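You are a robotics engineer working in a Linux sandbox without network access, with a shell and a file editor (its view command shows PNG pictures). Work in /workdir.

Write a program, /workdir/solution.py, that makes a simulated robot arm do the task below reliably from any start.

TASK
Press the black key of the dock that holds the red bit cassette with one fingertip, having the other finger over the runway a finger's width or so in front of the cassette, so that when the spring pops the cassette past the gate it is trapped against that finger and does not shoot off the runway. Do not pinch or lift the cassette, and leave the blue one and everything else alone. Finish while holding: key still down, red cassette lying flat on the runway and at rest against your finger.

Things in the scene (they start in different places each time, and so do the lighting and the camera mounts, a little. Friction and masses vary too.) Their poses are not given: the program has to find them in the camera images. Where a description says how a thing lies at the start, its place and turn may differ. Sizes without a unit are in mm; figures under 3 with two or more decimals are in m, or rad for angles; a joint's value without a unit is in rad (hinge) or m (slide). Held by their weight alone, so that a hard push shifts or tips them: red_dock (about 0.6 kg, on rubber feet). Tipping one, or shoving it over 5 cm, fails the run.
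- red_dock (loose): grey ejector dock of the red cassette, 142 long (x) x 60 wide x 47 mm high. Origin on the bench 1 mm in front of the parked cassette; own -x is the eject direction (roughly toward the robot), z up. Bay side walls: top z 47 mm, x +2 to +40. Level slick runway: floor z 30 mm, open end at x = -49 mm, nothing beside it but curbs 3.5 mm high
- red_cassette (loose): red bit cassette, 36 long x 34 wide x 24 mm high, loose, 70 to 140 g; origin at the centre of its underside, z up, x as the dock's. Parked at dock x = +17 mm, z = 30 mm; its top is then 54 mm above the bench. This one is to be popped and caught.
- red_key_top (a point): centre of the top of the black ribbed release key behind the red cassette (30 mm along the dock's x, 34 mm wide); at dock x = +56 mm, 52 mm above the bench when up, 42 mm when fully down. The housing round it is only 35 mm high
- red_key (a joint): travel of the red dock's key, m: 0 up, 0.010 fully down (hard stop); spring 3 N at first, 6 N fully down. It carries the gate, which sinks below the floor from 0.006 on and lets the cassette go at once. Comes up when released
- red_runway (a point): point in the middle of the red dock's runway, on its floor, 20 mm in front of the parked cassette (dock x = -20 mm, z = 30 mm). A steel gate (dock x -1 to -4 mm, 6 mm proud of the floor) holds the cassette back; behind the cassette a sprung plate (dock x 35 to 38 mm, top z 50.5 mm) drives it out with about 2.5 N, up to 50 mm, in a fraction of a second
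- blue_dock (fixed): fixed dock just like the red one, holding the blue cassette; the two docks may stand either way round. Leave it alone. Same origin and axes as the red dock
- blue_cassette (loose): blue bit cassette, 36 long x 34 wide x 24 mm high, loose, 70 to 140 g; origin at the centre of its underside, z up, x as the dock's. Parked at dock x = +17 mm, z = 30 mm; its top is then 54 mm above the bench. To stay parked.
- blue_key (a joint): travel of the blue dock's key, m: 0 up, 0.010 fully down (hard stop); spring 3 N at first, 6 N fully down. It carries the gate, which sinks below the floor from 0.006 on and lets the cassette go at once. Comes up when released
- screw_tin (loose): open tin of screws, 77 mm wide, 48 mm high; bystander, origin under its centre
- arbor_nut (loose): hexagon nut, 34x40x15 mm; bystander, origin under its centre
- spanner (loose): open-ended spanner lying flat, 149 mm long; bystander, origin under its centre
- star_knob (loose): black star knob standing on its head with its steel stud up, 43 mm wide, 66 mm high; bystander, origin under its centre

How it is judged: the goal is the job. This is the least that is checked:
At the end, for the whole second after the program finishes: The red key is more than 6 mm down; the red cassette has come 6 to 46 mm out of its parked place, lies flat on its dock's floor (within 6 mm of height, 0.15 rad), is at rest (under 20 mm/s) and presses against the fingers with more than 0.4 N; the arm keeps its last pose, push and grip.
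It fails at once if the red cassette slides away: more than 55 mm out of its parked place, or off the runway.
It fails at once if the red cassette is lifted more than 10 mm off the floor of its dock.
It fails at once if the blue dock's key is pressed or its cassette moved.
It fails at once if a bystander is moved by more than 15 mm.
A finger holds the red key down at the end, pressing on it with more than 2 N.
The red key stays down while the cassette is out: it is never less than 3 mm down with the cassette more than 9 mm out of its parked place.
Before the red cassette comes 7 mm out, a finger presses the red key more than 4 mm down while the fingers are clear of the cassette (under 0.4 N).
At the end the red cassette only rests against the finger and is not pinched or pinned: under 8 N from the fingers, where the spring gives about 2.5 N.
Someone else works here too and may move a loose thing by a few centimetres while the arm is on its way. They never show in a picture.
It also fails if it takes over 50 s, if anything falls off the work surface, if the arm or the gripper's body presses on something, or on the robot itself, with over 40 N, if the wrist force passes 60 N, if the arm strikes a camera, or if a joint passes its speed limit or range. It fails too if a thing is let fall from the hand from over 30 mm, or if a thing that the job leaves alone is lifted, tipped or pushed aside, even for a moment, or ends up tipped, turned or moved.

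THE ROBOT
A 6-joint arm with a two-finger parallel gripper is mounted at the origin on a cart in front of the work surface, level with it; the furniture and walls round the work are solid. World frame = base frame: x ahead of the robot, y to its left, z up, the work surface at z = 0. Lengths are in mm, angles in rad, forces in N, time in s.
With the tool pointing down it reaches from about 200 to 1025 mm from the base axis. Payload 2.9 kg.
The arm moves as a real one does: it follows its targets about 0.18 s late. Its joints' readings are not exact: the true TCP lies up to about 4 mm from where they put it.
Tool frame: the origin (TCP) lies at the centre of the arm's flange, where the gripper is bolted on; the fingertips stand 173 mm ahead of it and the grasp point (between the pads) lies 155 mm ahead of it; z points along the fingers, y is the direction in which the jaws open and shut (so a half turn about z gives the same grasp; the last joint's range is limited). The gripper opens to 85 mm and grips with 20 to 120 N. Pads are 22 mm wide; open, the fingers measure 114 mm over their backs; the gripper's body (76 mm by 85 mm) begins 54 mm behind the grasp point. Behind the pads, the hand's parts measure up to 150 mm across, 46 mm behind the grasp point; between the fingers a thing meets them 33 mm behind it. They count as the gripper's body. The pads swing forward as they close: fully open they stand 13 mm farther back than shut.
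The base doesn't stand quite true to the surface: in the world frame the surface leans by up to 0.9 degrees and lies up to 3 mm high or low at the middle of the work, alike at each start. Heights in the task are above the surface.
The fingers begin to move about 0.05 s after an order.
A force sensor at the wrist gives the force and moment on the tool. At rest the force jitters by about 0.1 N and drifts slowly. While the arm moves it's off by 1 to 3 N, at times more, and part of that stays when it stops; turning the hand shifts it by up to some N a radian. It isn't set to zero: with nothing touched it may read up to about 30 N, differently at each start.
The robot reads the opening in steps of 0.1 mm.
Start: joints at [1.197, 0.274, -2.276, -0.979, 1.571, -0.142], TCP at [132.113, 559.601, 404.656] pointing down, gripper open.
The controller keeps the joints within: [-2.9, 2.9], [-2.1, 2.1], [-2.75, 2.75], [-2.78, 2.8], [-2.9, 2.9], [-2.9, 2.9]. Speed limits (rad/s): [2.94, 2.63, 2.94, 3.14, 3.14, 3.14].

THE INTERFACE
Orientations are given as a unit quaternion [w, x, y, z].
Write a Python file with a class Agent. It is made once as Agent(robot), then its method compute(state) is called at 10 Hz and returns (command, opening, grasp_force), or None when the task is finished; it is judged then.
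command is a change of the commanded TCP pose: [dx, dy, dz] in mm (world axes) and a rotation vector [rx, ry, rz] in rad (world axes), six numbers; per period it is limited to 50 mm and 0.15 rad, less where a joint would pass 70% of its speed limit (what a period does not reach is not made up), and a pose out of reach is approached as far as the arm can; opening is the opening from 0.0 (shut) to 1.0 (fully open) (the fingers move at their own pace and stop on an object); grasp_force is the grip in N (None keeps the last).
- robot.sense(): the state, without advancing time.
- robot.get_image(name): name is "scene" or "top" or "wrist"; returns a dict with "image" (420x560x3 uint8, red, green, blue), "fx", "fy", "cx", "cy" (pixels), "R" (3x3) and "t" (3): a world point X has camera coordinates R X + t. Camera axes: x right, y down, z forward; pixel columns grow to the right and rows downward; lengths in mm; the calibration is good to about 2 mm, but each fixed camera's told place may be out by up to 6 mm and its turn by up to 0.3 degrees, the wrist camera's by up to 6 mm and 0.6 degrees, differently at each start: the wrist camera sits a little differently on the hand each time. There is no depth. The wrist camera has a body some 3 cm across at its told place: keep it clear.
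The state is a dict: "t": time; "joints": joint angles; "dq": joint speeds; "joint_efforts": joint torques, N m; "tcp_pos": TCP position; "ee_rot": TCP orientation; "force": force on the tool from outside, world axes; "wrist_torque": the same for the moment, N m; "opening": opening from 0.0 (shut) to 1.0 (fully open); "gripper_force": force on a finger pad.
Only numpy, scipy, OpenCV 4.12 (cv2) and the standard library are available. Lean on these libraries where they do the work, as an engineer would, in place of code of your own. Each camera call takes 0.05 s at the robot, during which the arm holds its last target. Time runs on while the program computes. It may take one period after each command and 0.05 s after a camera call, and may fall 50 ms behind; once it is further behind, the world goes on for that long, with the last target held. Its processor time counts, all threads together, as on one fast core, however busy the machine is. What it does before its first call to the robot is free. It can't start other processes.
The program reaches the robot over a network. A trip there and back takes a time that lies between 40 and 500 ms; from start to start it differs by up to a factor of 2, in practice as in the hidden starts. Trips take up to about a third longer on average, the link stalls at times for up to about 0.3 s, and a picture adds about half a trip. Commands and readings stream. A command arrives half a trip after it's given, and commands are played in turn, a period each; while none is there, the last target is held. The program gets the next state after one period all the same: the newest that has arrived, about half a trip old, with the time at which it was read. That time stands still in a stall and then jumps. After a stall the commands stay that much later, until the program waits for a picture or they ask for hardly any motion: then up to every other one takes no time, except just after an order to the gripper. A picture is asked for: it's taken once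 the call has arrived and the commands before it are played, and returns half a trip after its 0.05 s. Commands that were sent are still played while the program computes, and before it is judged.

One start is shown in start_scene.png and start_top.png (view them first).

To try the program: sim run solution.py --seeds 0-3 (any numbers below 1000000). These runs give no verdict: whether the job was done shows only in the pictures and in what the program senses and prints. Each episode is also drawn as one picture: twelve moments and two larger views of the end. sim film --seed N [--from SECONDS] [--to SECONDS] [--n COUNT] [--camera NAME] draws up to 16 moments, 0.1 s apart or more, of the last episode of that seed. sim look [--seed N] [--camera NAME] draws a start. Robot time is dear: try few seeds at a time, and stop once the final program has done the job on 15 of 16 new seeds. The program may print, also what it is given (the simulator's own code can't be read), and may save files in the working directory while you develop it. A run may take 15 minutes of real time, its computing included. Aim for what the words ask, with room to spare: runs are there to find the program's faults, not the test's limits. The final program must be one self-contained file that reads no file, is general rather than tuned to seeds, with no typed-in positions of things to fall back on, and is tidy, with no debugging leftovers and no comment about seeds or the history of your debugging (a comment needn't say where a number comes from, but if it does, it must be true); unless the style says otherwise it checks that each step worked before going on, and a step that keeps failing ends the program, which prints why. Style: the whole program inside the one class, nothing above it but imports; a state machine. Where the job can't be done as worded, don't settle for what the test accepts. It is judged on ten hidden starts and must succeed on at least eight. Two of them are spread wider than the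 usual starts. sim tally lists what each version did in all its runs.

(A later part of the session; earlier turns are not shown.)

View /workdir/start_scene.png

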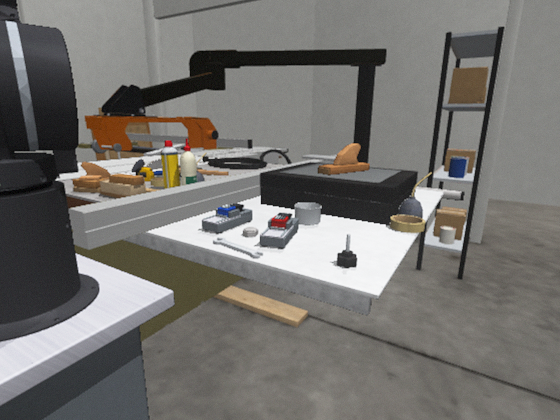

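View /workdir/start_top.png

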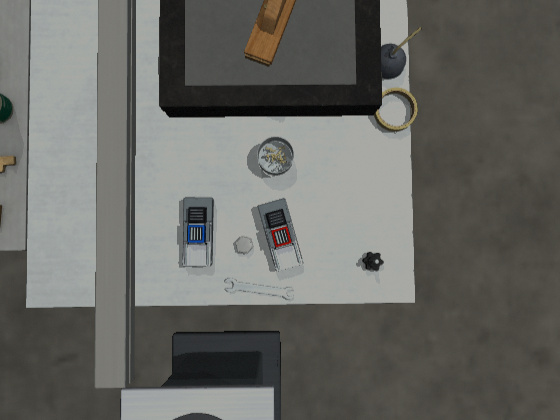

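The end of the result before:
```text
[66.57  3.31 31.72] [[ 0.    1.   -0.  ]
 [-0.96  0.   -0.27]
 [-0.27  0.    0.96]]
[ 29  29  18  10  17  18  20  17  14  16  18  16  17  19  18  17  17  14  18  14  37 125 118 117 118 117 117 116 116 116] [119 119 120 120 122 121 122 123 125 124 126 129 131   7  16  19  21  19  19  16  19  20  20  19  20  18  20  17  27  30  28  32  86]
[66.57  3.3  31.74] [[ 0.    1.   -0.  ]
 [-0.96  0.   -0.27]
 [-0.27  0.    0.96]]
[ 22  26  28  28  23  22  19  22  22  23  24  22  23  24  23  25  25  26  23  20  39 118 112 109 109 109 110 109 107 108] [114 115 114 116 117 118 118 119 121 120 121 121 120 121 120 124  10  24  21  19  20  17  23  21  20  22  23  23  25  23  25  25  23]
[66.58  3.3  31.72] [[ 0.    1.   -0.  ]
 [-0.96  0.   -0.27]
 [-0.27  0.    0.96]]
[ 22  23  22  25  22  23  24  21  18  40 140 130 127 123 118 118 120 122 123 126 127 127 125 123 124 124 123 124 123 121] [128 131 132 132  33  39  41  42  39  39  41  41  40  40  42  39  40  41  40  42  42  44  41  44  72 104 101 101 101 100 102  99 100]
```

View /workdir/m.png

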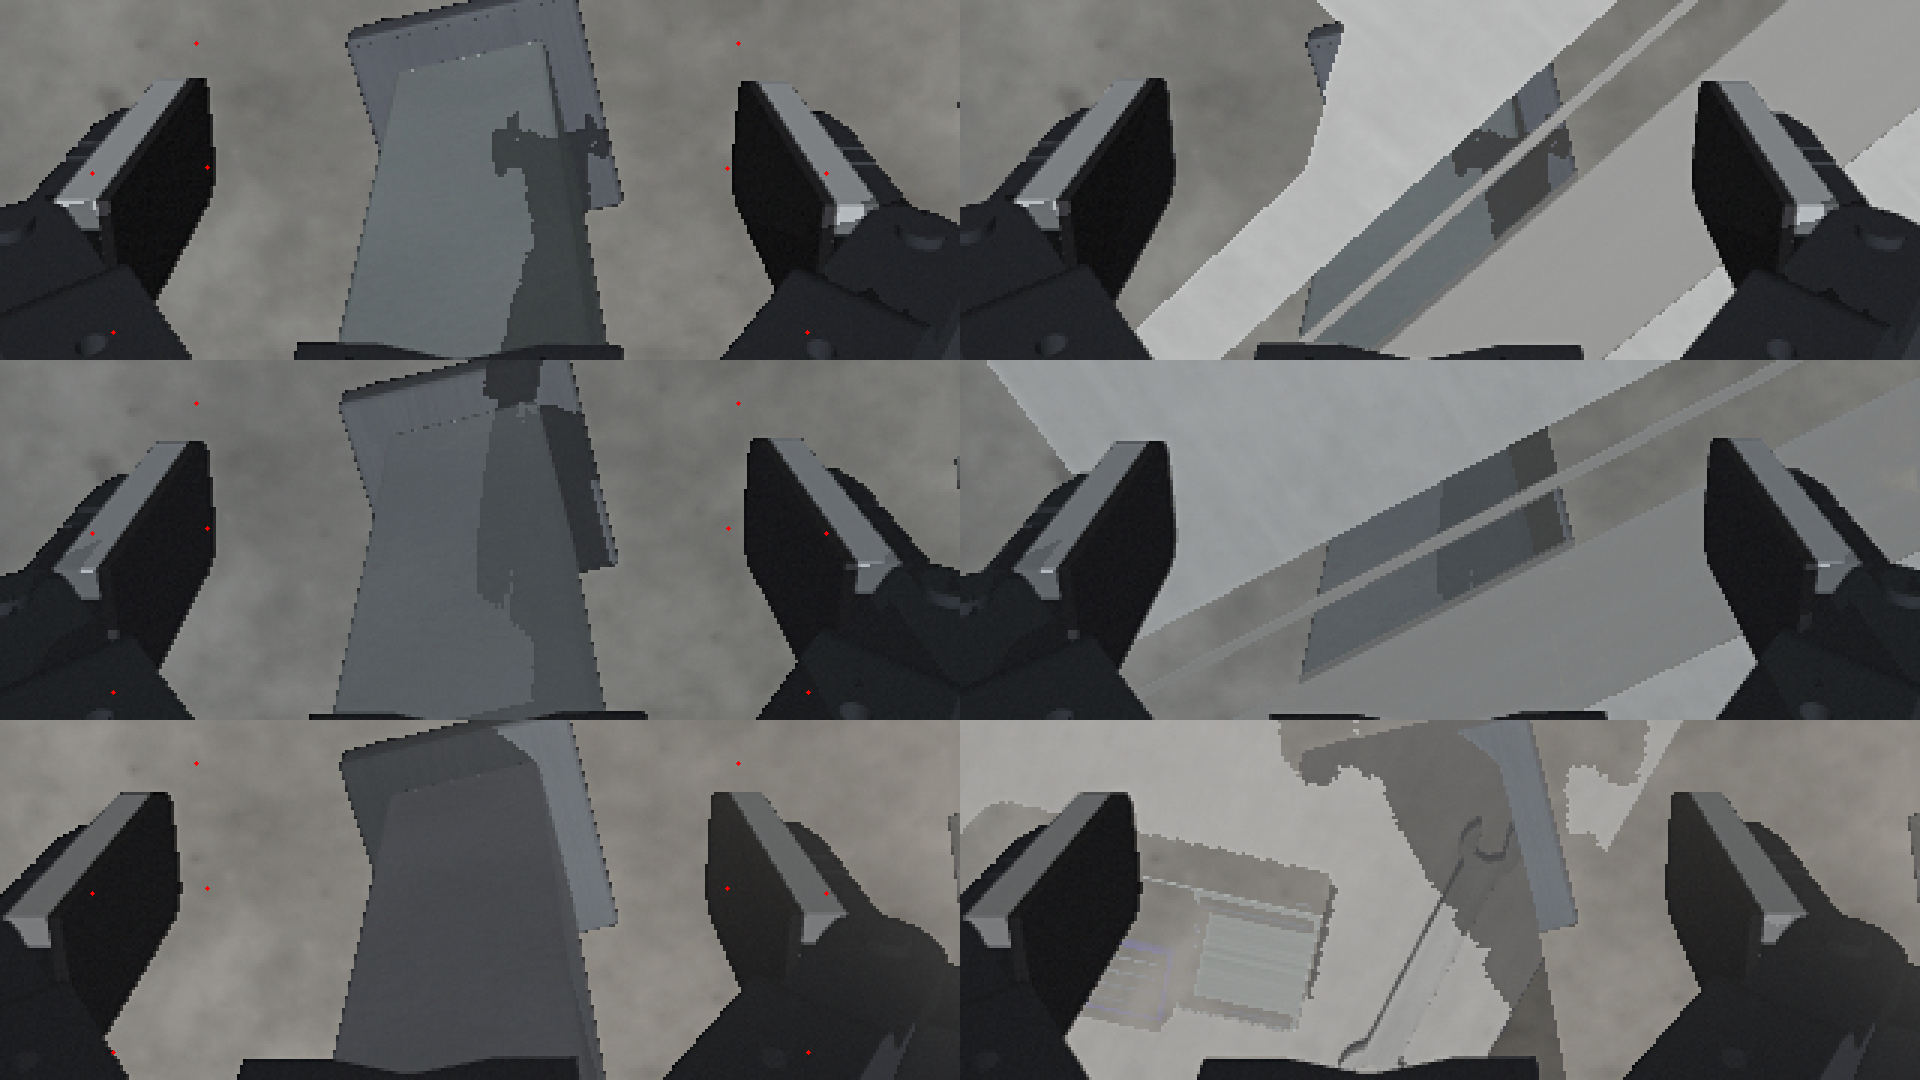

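```bash
cd /workdir; cat > vis.py <<'E'
import cv2,numpy as np
from scipy import ndimage, optimize
from scipy.spatial.transform import Rotation as Rot
def project(c,X):
    P=X@c['R'].T+c['t']; return P[...,:2]/P[...,2:]*[c['fx'],c['fy']]+[c['cx'],c['cy']]
def lift(c,uv,z):
    o=-c['R'].T@c['t']; d=np.c_[(uv-[c['cx'],c['cy']])/[c['fx'],c['fy']],np.ones(len(uv))]@c['R']
    return o+d*((z-o[2])/d[:,2:])
def sample(c,im,X):
    uv=project(c,X); return ndimage.map_coordinates(im,[uv[...,1],uv[...,0]],order=1,mode='nearest')
def place(p,L):
    return Rot.from_euler('z',p[3]).apply(L.reshape(-1,3)).reshape(L.shape)+p[:3]
def coarse(c):
    im=c['image'].astype(np.float32); r,g,b=im[...,0],im[...,1],im[...,2]
    m=((r>1.7*np.maximum(g,b))&(r-np.maximum(g,b)>20)&(g-b<0.25*(r-b))).astype(np.uint8)
    m=cv2.morphologyEx(m,cv2.MORPH_CLOSE,np.ones((5,5)))
    best=[]
    for k in cv2.findContours(m,cv2.RETR_EXTERNAL,cv2.CHAIN_APPROX_SIMPLE)[0]:
        P=lift(c,k[:,0].astype(float),54)
        ce,sz,a=cv2.minAreaRect(P[:,:2].astype(np.float32))
        if min(sz)<25 or max(sz)>55: continue
        g_=np.stack(np.meshgrid(np.linspace(27,51,13),np.linspace(-14,14,9),[-2]),-1)
        for q in range(4):
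            p=np.array([*ce,54,np.radians(a)+q*np.pi/2]); 
            best.append((np.median(sample(c,im.mean(2),place(p,g_))),p,sz))
    best.sort(key=lambda x:x[0]); return best
def edges(c,p,half,span):
    im=c['image'].astype(np.float32); red=im[...,0]-im[...,1:].mean(2)
    N=np.repeat([[1,0,0],[0,1,0],[-1,0,0],[0,-1,0]],15,0).astype(float); T=np.cross([0,0,1],N)
    L=N*[*half,0]+T*np.tile(np.linspace(-10,10,15),4)[:,None]
    s=np.arange(-span,span+.01,.1)
    prof=sample(c,red,place(p,L[:,None]+N[:,None]*s[:,None]))
    g=ndimage.gaussian_filter1d(prof,4,axis=1,order=1,mode='nearest')
    k=g.argmax(1)
    return project(c,place(p,L+N*s[k,None])),N,g.max(1)*10
def resid(c,p,uv,N,half):
    L=Rot.from_euler('z',-p[3]).apply(lift(c,uv,p[2])-p[:3])
    return (L*N).sum(1)-np.abs(N[:,:2])@half
def fine(c,p,half):
    for span in (5,3,1.5):
        uv,N,g=edges(c,p,half,span)
        r=optimize.least_squares(lambda q:resid(c,q,uv,N,half),p,loss='soft_l1',f_scale=.2,x_scale=[1,1,1,.05]); p=r.x
    return p,r.fun,uv,N,g
if __name__=='__main__':
    import pickle,glob
    np.set_printoptions(precision=3,suppress=True,linewidth=200)
    rows=[]
    for f in sorted(glob.glob('data/e_*')):
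        t,l=pickle.load(open(f,'rb')); print(f,[(round(b[0]),b[1],np.array(b[2])) for b in coarse(t)[:2]]); row=[]
        for c in l:
            b=coarse(c); half=np.array([14,13.])
            p,r,uv,N,g=fine(c,b[0][1],half)
            print([round(x[0]) for x in b],b[0][1],p,np.median(r.reshape(4,-1),1),r.std().round(2),g.min().round())
            ce=uv.mean(0).astype(int); im=cv2.resize(c['image'][ce[1]-45:ce[1]+45,ce[0]-45:ce[0]+45,::-1],None,fx=5,fy=5,interpolation=cv2.INTER_NEAREST)
            for u in uv: cv2.circle(im,tuple(((u-ce+45.5)*5).astype(int)),1,(0,255,0),-1)
            row.append(im)
        rows.append(np.hstack(row))
    cv2.imwrite('m.png',np.vstack(rows))
E
python3 vis.py
```

View /workdir/m.png

```text
data/e_159127.pkl [(60, array([609.529,   7.912,  54.   ,   6.034]), array([36.585, 35.568])), (93, array([609.529,   7.912,  54.   ,   4.463]), array([36.585, 35.568]))]
[44, 108, 186, 186] [609.743  13.133  54.      6.049] [609.822  13.111  53.923   6.048] [0.029 0.005 0.004 0.002] 0.14 41.0
[40, 108, 186, 188] [609.81   12.501  54.      6.048] [610.001  12.815  54.845   6.044] [-0.002 -0.003  0.01   0.007] 0.1 48.0
[37, 97, 171, 185] [608.451  10.884  54.      6.045] [610.084  12.902  54.796   6.046] [-0.016  0.003 -0.012 -0.026] 0.09 69.0
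[44, 99, 173, 188] [608.403  10.985  54.      6.045] [610.111  12.934  54.73    6.045] [ 0.001 -0.004 -0.015 -0.002] 0.07 72.0
data/e_163081.pkl [(54, array([514.14 ,  -6.136,  54.   ,   5.995]), array([36.228, 35.061])), (115, array([514.14 ,  -6.136,  54.   ,   4.424]), array([36.228, 35.061]))]
[12, 86, 93, 155] [514.642  -1.151  54.      6.01 ] [514.502  -1.166  57.87    6.009] [ 0.    -0.004 -0.01   0.007] 0.12 30.0
[11, 84, 88, 152] [513.648  -1.257  54.      6.016] [513.66   -1.017  58.212   6.009] [-0.003  0.009 -0.008 -0.016] 0.06 38.0
[24, 86, 98, 154] [512.656  -2.581  54.      6.01 ] [512.977  -0.703  57.911   6.01 ] [ 0.008  0.005 -0.002  0.001] 0.06 43.0
[25, 88, 106, 157] [512.661  -2.579  54.      6.011] [512.934  -0.741  58.089   6.011] [ 0.001 -0.007 -0.007 -0.007] 0.08 40.0
data/e_170140.pkl [(47, array([ 462.991, -234.667,   54.   ,    0.271]), array([35.679, 34.758])), (164, array([ 462.991, -234.667,   54.   ,    3.412]), array([35.679, 34.758]))]
[55, 156, 164, 167] [ 472.855 -236.548   54.       0.283] [ 472.693 -236.663   58.63     0.285] [-0.009  0.01   0.002 -0.   ] 0.17 52.0
[42, 149, 159, 163] [ 472.522 -236.812   54.       0.286] [ 472.404 -236.995   58.054    0.285] [ 0.003  0.001 -0.001  0.   ] 0.1 66.0
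[27, 96, 142, 157] [ 472.157 -238.414   54.       0.288] [ 471.766 -237.326   58.017    0.284] [-0.013  0.003  0.004 -0.   ] 0.08 45.0
[27, 98, 145, 160] [ 472.17  -238.528   54.       0.289] [ 471.757 -237.268   57.942    0.284] [-0.005  0.081 -0.006  0.008] 0.1 44.0
```

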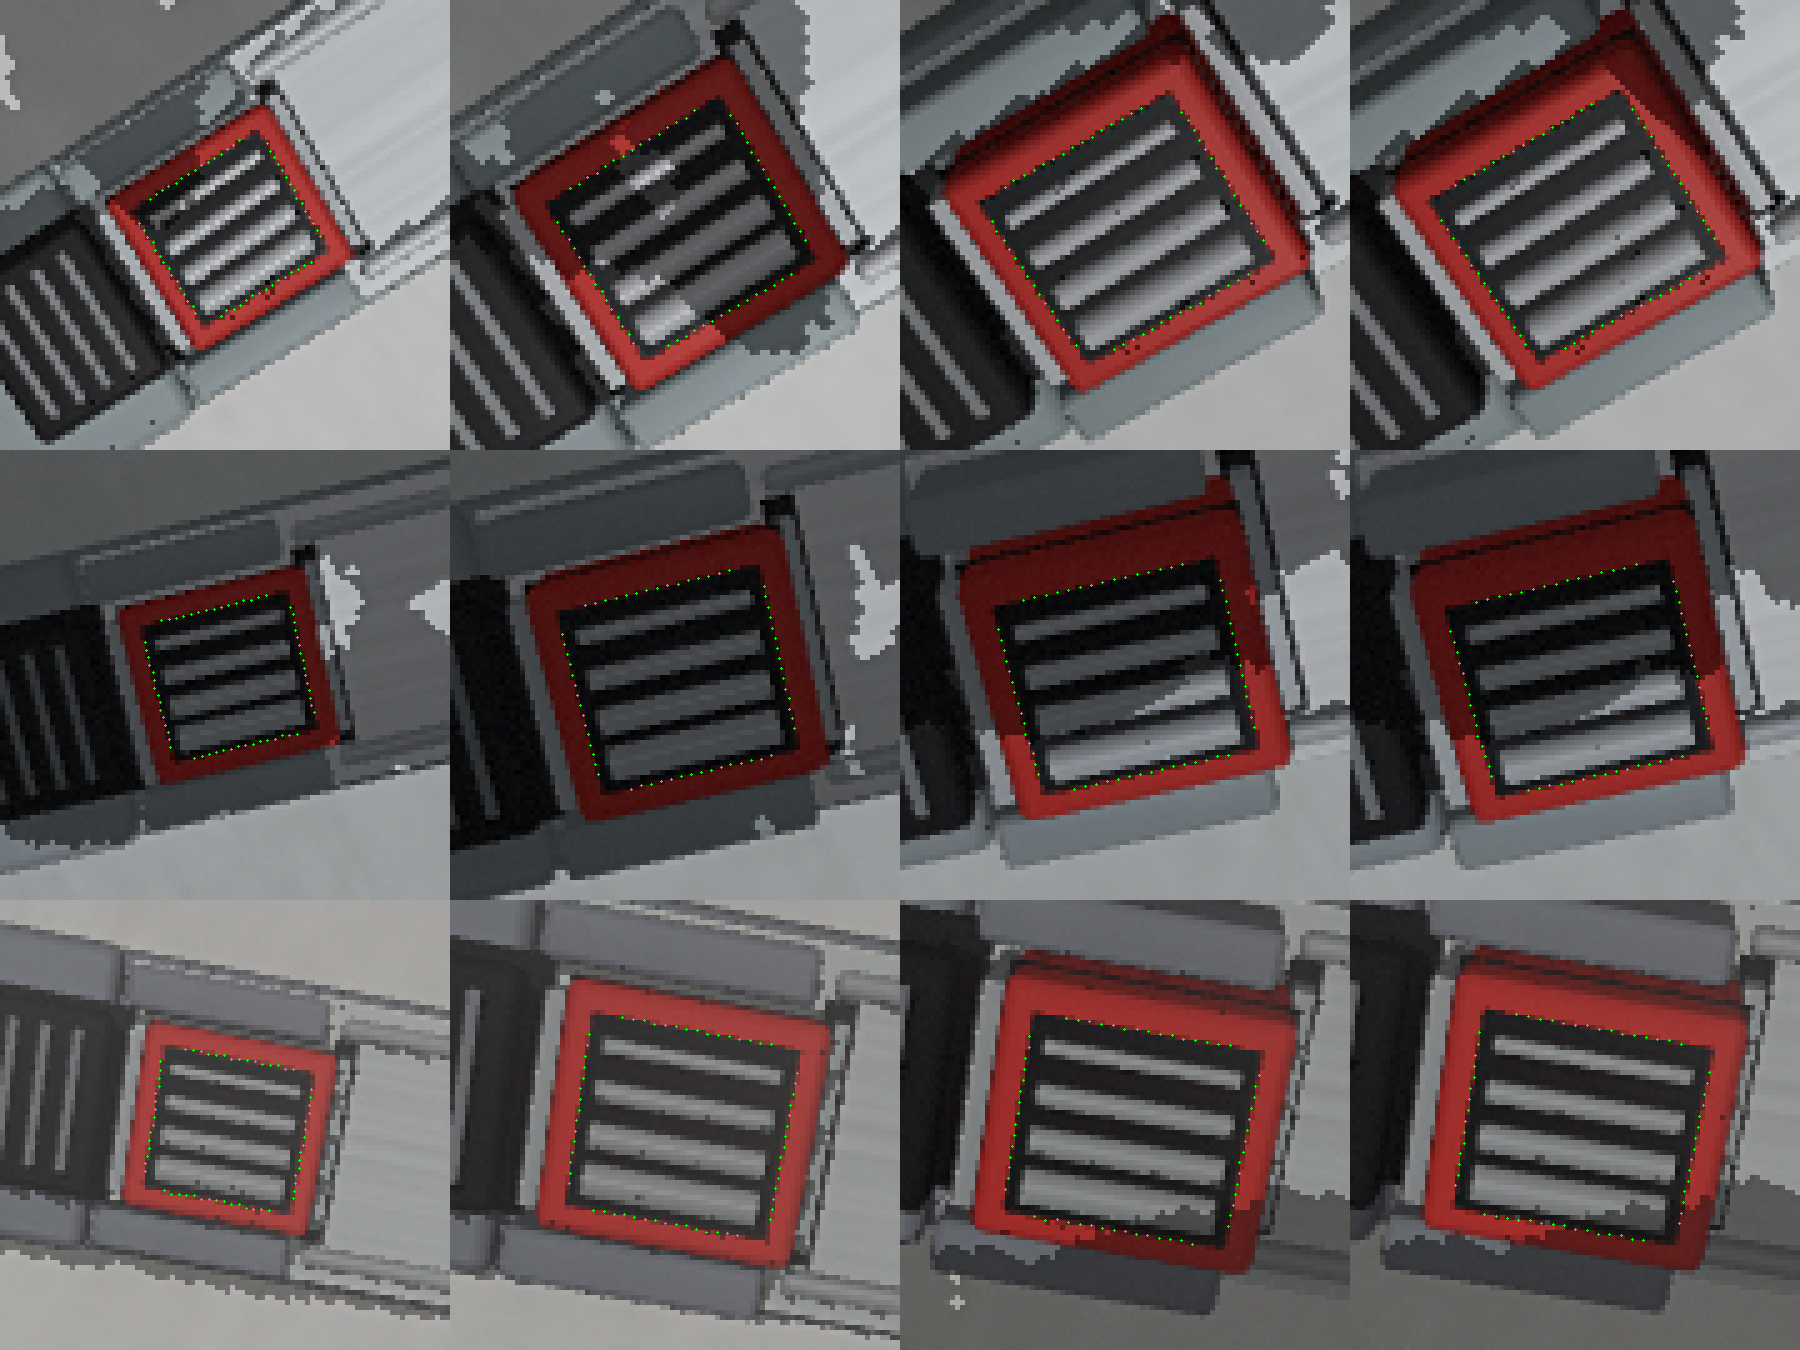

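```bash
cd /workdir; sed '/^if __name__/,$d' vis.py > explore2.py; cat >> explore2.py <<'E'
import pickle
class Agent:
    def __init__(s, robot): s.r=robot; s.g=s.run(); s.op=1.0; s.log=[]; s.tr=[]
    def compute(s, st):
        s.st=st
        try: c=next(s.g)
        except StopIteration: return None
        s.p=s.p+c[:3]; s.Rc=Rot.from_rotvec(c[3:])*s.Rc
        s.tr.append((dict(st),s.p.copy()))
        return c,s.op,None
    def R(s):
        q=s.st['ee_rot']; return Rot.from_quat([q[1],q[2],q[3],q[0]])
    def wait(s,n):
        for _ in range(n): yield np.zeros(6)
    def move(s,p,n,rv=np.zeros(3),w_=8):
        d=np.r_[p-s.p,rv]
        w=np.sin(np.pi*(np.arange(n)+.5)/n);w/=w.sum()
        for k in w: yield d*k
        yield from s.wait(w_)
    def snap(s,tag):
        c=s.r.get_image('wrist'); c['st']=s.r.sense(); c['tag']=tag; s.log.append(c); p=None
        try:
            b=coarse(c); p=fine(c,b[0][1],np.array([14,13.]))[0]
        except Exception as e: print(e)
        print(tag,c['st']['t'],c['st']['tcp_pos'],s.p,p); return p
    def run(s):
        np.set_printoptions(precision=2,suppress=True)
        s.p=s.st['tcp_pos'].copy(); s.Rc=s.R()
        top=s.r.get_image('top'); s.log.append(s.r.get_image('wrist')); s.log[0]['st']=s.st
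        C=coarse(top)[0][1]; yaw=(C[3]+np.pi)%(2*np.pi)-np.pi; C=C[:3]
        p0=s.p.copy(); p1=C.copy(); p1[2]=370
        ty=s.R().as_matrix()[:,1]; h0=np.arctan2(ty[1],ty[0]); dh=yaw-h0
        if dh>0.3: pass
        a=np.array([np.hypot(*p0[:2]),np.arctan2(p0[1],p0[0]),p0[2],0]);b=np.array([np.hypot(*p1[:2]),np.arctan2(p1[1],p1[0]),p1[2],dh])
        u=(1-np.cos(np.linspace(0,np.pi,30)))/2
        q=a+np.outer(u,b-a); P=np.c_[q[:,0]*np.cos(q[:,1]),q[:,0]*np.sin(q[:,1]),q[:,2],0*u,0*u,q[:,3]]
        for d in np.diff(P,axis=0): yield d
        p1[2]=280
        yield from s.move(p1,8); a=s.snap('180')
        yield from s.move(p1,18,[0,0,-np.pi/2]); s.snap('90')
        yield from s.move(p1,18,[0,0,-np.pi/2]); b=s.snap('0')
        C=(a+b)[:3]/2; yaw=b[3]
        s.op=72/85
        D=Rot.from_euler('z',yaw); 
        Rt=D*Rot.from_euler('y',-0.07)*Rot.from_matrix(np.array([[0,-1,0],[-1,0,0],[0,0,-1.]]))
        tip=C+D.apply([36,0,10])
        p=tip-Rt.apply([0,-36,164.5])
        yield from s.move(p,10,(Rt*s.Rc.inv()).as_rotvec()); s.snap('ready')
        f0=s.st['force'].copy(); z0=s.p[2]
        for i in range(200):
            f=s.st['force']-f0
            if f[2]>11 or z0-s.p[2]>30: break
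            yield np.array([0,0,-.4 if z0-s.p[2]<12 else -.2,0,0,0])
        yield from s.wait(15); s.snap('end')
        pickle.dump((top,s.log,s.tr,yaw),open('/workdir/data/f_%d.pkl'%int(abs(top['t'][0])*1000),'wb'))
E
sim run explore2.py --seeds 0-2
```

```text
seed 0: ran (26.49 s)
  peaks (forces smoothed over 0.04 s; joint_speed as a share of its limit): {'wrist_N': 20.85, 'joint_speed': 0.43}
  printed:
    180 5.6167 [514.3   -6.   280.45] [514.14  -6.14 280.  ] [512.54  -9.62  58.29   6.01]
    90 8.6333 [513.83  -5.92 280.17] [514.14  -6.14 280.  ] [507.99  -5.35  58.22   6.01]
    0 11.6583 [513.83  -5.92 280.19] [514.14  -6.14 280.  ] [512.25  -0.74  58.15   6.01]
    ready 13.8667 [501.54  -1.96 230.63] [501.4   -2.12 229.8 ] [511.48  -0.74  57.96   6.01]
    end 25.0583 [501.46  -1.96 206.4 ] [501.4   -2.12 205.2 ] [494.43   4.07  57.91   6.01]
seed 1: ran (26.14 s)
  peaks (forces smoothed over 0.04 s; joint_speed as a share of its limit): {'wrist_N': 21.4, 'joint_speed': 0.43}
  printed:
    180 5.4333 [ 456.27 -219.48  281.15] [ 462.99 -234.67  280.  ] [ 466.7  -246.03   58.85    0.29]
    90 8.375 [ 456.26 -219.46  281.04] [ 462.99 -234.67  280.  ] [ 465.72 -238.76   58.96    0.29]
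    0 11.3167 [ 456.26 -219.47  281.04] [ 462.99 -234.67  280.  ] [ 472.96 -237.57   57.68    0.28]
    ready 13.475 [ 452.12 -229.66  230.7 ] [ 458.85 -244.96  229.84] [ 472.55 -237.95   58.29    0.29]
    end 24.7417 [ 452.14 -229.73  206.82] [ 458.85 -244.96  205.04] [ 453.59 -243.61   58.2     0.28]
seed 2: ran (24.02 s)
  peaks (forces smoothed over 0.04 s; joint_speed as a share of its limit): {'wrist_N': 20.76, 'joint_speed': 0.43}
  printed:
    180 5.25 [609.69   8.05 281.14] [609.53   7.91 280.  ] [606.74   2.77  54.74   6.04]
    90 8.1417 [609.59   8.06 280.07] [609.53   7.91 280.  ] [601.56   8.48  55.09   6.05]
    0 11.025 [609.59   8.07 280.06] [609.53   7.91 280.  ] [607.26  13.97  54.5    6.05]
    ready 13.1 [595.94  11.15 226.36] [595.89  11.   226.2 ] [607.44  13.81  54.79   6.04]
    end 22.65 [595.94  11.16 206.14] [595.89  11.   204.8 ] [590.38  17.84  55.13   6.05]
seed 0 drawn, picture: /workdir/pics/film_9_0.png
seed 1 drawn, picture: /workdir/pics/film_9_1.png
seed 2 drawn, picture: /workdir/pics/film_9_2.png
3 run
```

View /workdir/pics/film_9_0.png

```bash
cd /workdir; cat > t2.py <<'E'
import pickle,glob,numpy as np
np.set_printoptions(precision=2,suppress=True,linewidth=200)
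from scipy.spatial.transform import Rotation as Rot
for f in sorted(glob.glob('data/f_*'))[:2]:
    top,l,tr,yaw=pickle.load(open(f,'rb')); t0=l[4]['st']['t']; print(f)
    tr=[x for x in tr if x[0]['t']>=t0-.3]; f0=l[4]['st']['force']; D=Rot.from_euler('z',-yaw)
    for i,(s,p) in enumerate(tr):
        if i%2==0 or i>len(tr)-22: print(round(s['t'],2),round(p[2],2),s['tcp_pos'][2].round(2),D.apply(s['force']-f0),round(s['opening']*85,1),round(s['gripper_force'],1))
E
python3 t2.py
```

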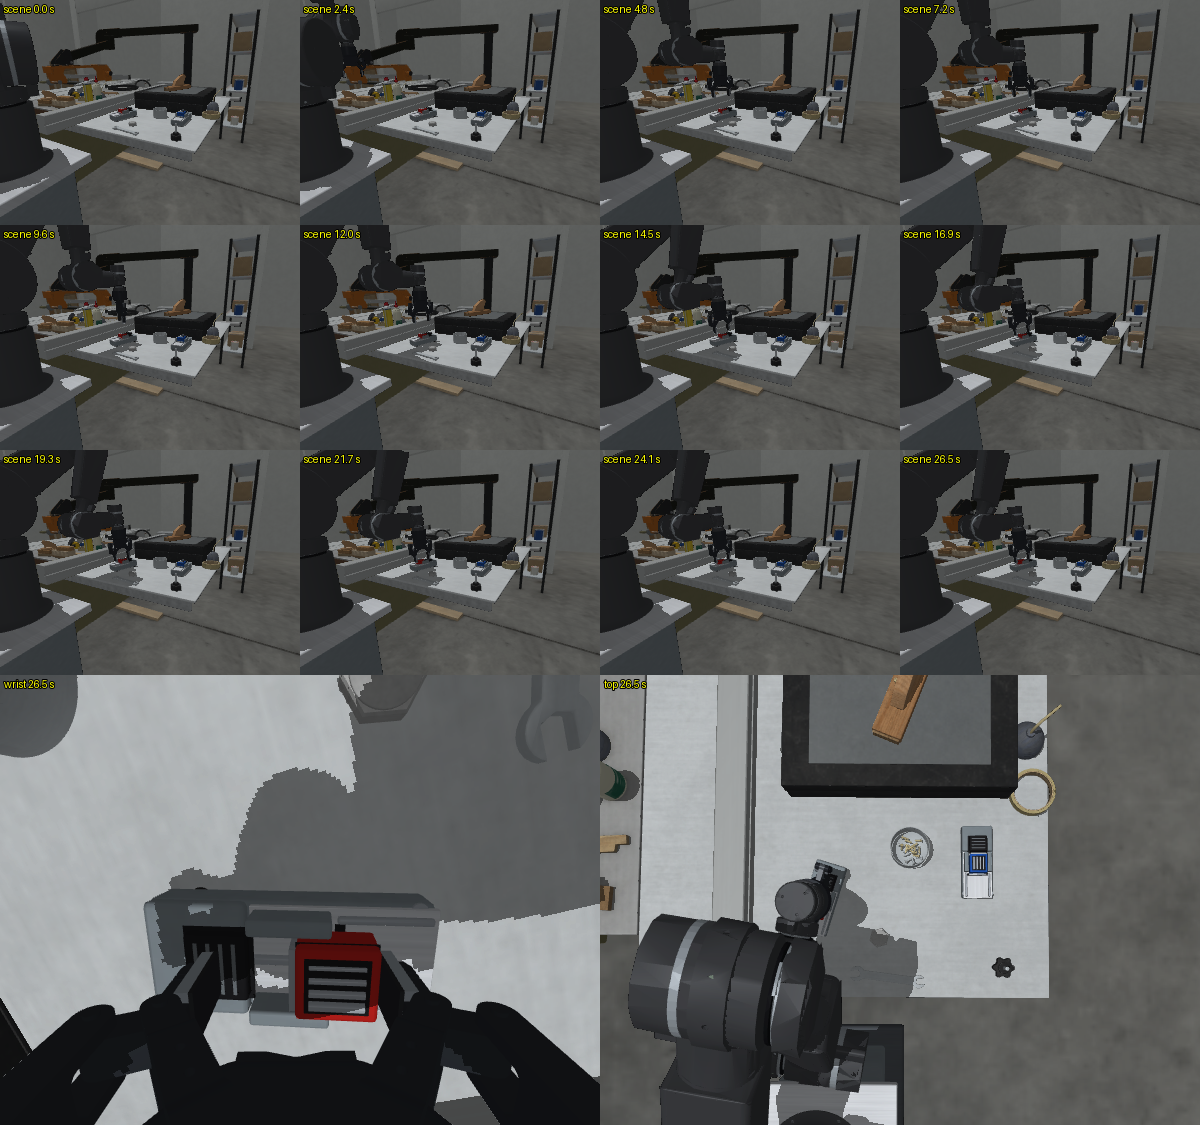

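```text
data/f_159127.pkl
12.82 225.8 227.55 [-0.04  0.04  0.18] 72.0 0.0
13.29 225.0 226.37 [0.01 0.   0.02] 72.0 0.0
13.5 224.2 226.46 [ 0.21 -0.03  0.14] 72.0 0.0
13.69 223.4 225.2 [ 0.24  0.03 -0.11] 72.0 0.0
13.9 222.6 224.42 [0.27 0.18 0.03] 72.0 0.0
14.1 221.8 223.66 [ 0.42  0.04 -0.12] 72.0 0.0
14.29 221.0 222.81 [ 0.23  0.24 -0.42] 72.0 0.0
14.49 220.2 221.91 [ 0.28  0.12 -0.04] 72.0 0.0
14.69 219.4 221.03 [0.22 0.22 0.15] 72.0 0.0
14.89 218.6 220.32 [-0.03  0.3  -0.09] 72.0 0.0
15.1 217.8 219.94 [-0.59  0.43  0.09] 72.0 0.0
15.3 217.0 219.12 [-0.26  0.2   0.07] 72.0 0.0
15.49 216.2 218.4 [-0.24  0.16  0.39] 72.0 0.0
15.69 215.4 217.6 [-0.12  0.38  0.26] 72.0 0.0
15.89 214.6 216.89 [-0.9   0.18  2.73] 72.0 1.2
16.1 214.0 216.14 [-1.56  0.17  3.39] 72.0 1.6
16.29 213.6 215.29 [-0.86  0.03  3.47] 72.0 1.7
16.5 213.2 214.58 [-0.46 -0.14  3.6 ] 72.0 1.8
16.7 212.8 214.16 [-0.74  0.    3.81] 72.0 1.8
16.79 212.4 214.0 [-0.55 -0.19  3.75] 72.0 1.9
17.08 212.0 213.39 [-0.37  0.18  3.95] 72.0 2.0
17.3 211.6 213.08 [-0.38 -0.09  4.05] 72.0 2.0
17.49 211.2 212.68 [-0.21 -0.22  3.93] 72.0 2.1
17.69 210.8 212.27 [-0.21 -0.21  4.17] 72.0 2.1
17.9 210.4 211.86 [-0.34 -0.25  4.33] 72.0 2.2
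18.1 210.0 211.45 [-0.2  -0.    4.42] 72.0 2.2
18.3 209.6 211.04 [-0.17  0.    4.89] 72.0 2.3
18.5 209.2 210.61 [-0.95  0.21  5.02] 72.0 3.3
18.7 208.8 210.25 [ 0.45 -0.1   5.32] 72.0 3.3
18.9 208.4 209.87 [1.64 0.3  5.18] 72.0 3.3
18.97 208.0 209.76 [1.51 0.45 5.2 ] 72.0 3.4
19.28 207.6 209.09 [-2.07 -0.1   5.61] 72.0 3.6
19.5 207.2 208.67 [0.02 0.09 5.42] 72.0 3.5
19.7 206.8 208.29 [1.05 0.16 5.58] 72.0 3.6
19.9 206.4 207.9 [-2.64 -0.12  5.86] 72.0 3.8
20.09 206.0 207.5 [-2.5  -0.24  6.08] 72.0 3.9
20.19 205.8 207.28 [-1.21 -0.05  5.88] 72.0 3.7
20.29 205.6 207.1 [-0.63 -0.23  5.85] 72.0 3.7
20.4 205.4 206.91 [0.22 0.08 5.94] 72.0 3.8
20.49 205.2 206.74 [0.58 0.15 6.81] 72.0 4.3
20.59 205.0 206.65 [ 0.08 -0.13  8.65] 72.0 5.3
20.68 204.8 206.56 [-3.95 -0.35 10.02] 72.0 6.0
20.79 204.8 206.46 [-5.93 -0.68 11.94] 72.0 6.9
20.88 204.8 206.36 [-6.05 -1.   14.15] 72.0 8.0
20.99 204.8 206.28 [-6.36 -1.04 16.05] 72.0 9.0
21.1 204.8 206.19 [-6.62 -0.85 18.04] 72.0 9.9
21.2 204.8 206.16 [-7.07 -1.08 19.14] 72.0 10.5
21.29 204.8 206.15 [-7.11 -1.05 19.37] 72.0 10.5
21.4 204.8 206.15 [-7.15 -1.09 19.29] 72.0 10.5
21.5 204.8 206.15 [-7.15 -1.02 19.27] 72.0 10.5
21.59 204.8 206.12 [-7.2  -1.15 19.33] 72.0 10.5
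21.68 204.8 206.15 [-7.2  -1.08 19.3 ] 72.0 10.5
21.79 204.8 206.14 [-7.24 -1.04 19.33] 72.0 10.5
21.89 204.8 206.14 [-7.12 -1.   19.37] 72.0 10.5
22.0 204.8 206.14 [-7.17 -1.08 19.32] 72.0 10.5
22.1 204.8 206.14 [-7.2  -1.09 19.25] 72.0 10.5
22.2 204.8 206.15 [-7.26 -1.1  19.27] 72.0 10.5
data/f_163081.pkl
13.97 229.0 230.06 [-0.3   0.06  0.39] 72.0 0.0
14.18 228.2 229.91 [ 0.02  0.28 -0.13] 72.0 0.0
14.37 227.4 230.05 [0.05 0.2  0.02] 72.0 0.0
14.57 226.6 228.71 [ 0.23 -0.02 -0.04] 72.0 0.0
14.77 225.8 228.03 [ 0.28  0.26 -0.  ] 72.0 0.0
14.97 225.0 227.22 [ 0.17  0.11 -0.04] 72.0 0.0
15.16 224.2 226.43 [-0.07  0.22 -0.19] 72.0 0.0
15.35 223.4 225.59 [ 0.43 -0.08 -0.26] 72.0 0.0
15.57 222.6 224.94 [ 0.53 -0.12 -0.17] 72.0 0.0
15.78 221.8 224.27 [ 0.48  0.36 -0.29] 72.0 0.0
15.97 221.0 223.48 [ 0.21  0.47 -0.28] 72.0 0.0
16.17 220.2 222.72 [ 0.24  0.16 -0.17] 72.0 0.0
16.37 219.4 221.91 [ 0.3  -0.08 -0.08] 72.0 0.0
16.57 218.6 221.11 [ 0.24  0.37 -0.12] 72.0 0.0
16.77 217.8 220.33 [ 0.07  0.25 -0.18] 72.0 0.0
16.97 217.4 219.52 [ 0.24 -0.01 -0.23] 72.0 0.0
17.17 217.0 218.73 [0.26 0.28 0.13] 72.0 0.0
17.38 216.6 218.05 [ 0.37  0.08 -0.35] 72.0 0.0
17.57 216.2 217.72 [ 0.17  0.33 -0.6 ] 72.0 0.0
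17.77 215.8 217.3 [ 0.09  0.02 -0.18] 72.0 0.1
17.97 215.4 217.04 [-0.82  0.11  2.84] 72.0 1.5
18.18 215.0 216.56 [-0.23  0.01  2.65] 72.0 1.5
18.37 214.6 216.14 [ 0.03 -0.09  3.15] 72.0 1.6
18.57 214.2 215.71 [0.06 0.02 3.31] 72.0 1.6
18.77 213.8 215.29 [ 0.26 -0.01  3.38] 72.0 1.7
18.96 213.4 214.93 [0.44 0.06 3.38] 72.0 1.8
19.17 213.0 214.5 [ 0.58 -0.02  3.55] 72.0 1.8
19.38 212.6 214.09 [ 0.39 -0.09  3.36] 72.0 1.9
19.57 212.2 213.7 [0.69 0.09 3.7 ] 72.0 1.9
19.77 211.8 213.3 [0.66 0.08 3.97] 72.0 2.0
19.98 211.4 212.88 [ 0.62 -0.07  4.02] 72.0 2.1
20.18 211.0 212.48 [0.68 0.07 4.39] 72.0 2.1
20.37 210.6 212.11 [ 0.55 -0.07  4.42] 72.0 2.2
20.55 210.2 211.73 [ 0.61 -0.01  4.3 ] 72.0 2.2
20.77 209.8 211.29 [0.49 0.08 4.46] 72.0 2.3
20.98 209.4 210.87 [0.52 0.08 4.68] 72.0 3.2
21.15 209.0 210.56 [1.86 0.44 4.95] 72.0 3.3
21.36 208.6 210.15 [-1.21  0.1   5.5 ] 72.0 3.5
21.57 208.2 209.69 [-0.84  0.43  5.15] 72.0 3.5
21.77 207.8 209.31 [1.13 0.49 5.22] 72.0 3.5
21.96 207.4 208.99 [1.66 0.67 5.58] 72.0 3.8
22.17 207.0 208.42 [-0.54  0.23  5.47] 72.0 3.8
22.38 206.6 208.1 [-0.95  0.33  5.78] 72.0 3.8
22.57 206.2 207.69 [-1.19  0.16  5.97] 72.0 3.8
22.66 206.0 207.54 [-1.14  0.04  5.96] 72.0 3.9
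22.77 205.8 207.33 [-1.08 -0.05  6.08] 72.0 3.9
22.88 205.6 207.09 [-1.1   0.33  6.02] 72.0 4.0
22.97 205.4 206.96 [-1.63 -0.13  7.29] 72.0 4.6
23.07 205.2 206.86 [-2.52 -0.32  9.53] 72.0 5.6
23.18 205.2 206.77 [-3.41 -0.35 11.34] 72.0 6.6
23.27 205.2 206.69 [-4.17 -0.44 13.27] 72.0 7.6
23.38 205.2 206.59 [-5.01 -0.51 15.28] 72.0 8.6
23.46 205.2 206.52 [-5.74 -0.75 17.1 ] 72.0 9.4
23.57 205.2 206.43 [-6.55 -0.78 19.07] 72.0 10.4
23.66 205.2 206.41 [-6.87 -0.91 19.4 ] 72.0 10.6
23.76 205.2 206.4 [-6.86 -0.93 19.37] 72.0 10.6
23.86 205.2 206.41 [-6.97 -0.98 19.29] 72.0 10.5
23.97 205.2 206.4 [-7.  -0.9 19.3] 72.0 10.5
24.06 205.2 206.41 [-6.97 -0.96 19.26] 72.0 10.5
24.06 205.2 206.41 [-6.97 -0.96 19.26] 72.0 10.5
24.06 205.2 206.41 [-6.97 -0.96 19.26] 72.0 10.5
24.38 205.2 206.41 [-7.02 -0.93 19.23] 72.0 10.5
24.47 205.2 206.4 [-6.96 -0.94 19.31] 72.0 10.5
24.57 205.2 206.41 [-6.94 -0.95 19.22] 72.0 10.5
```

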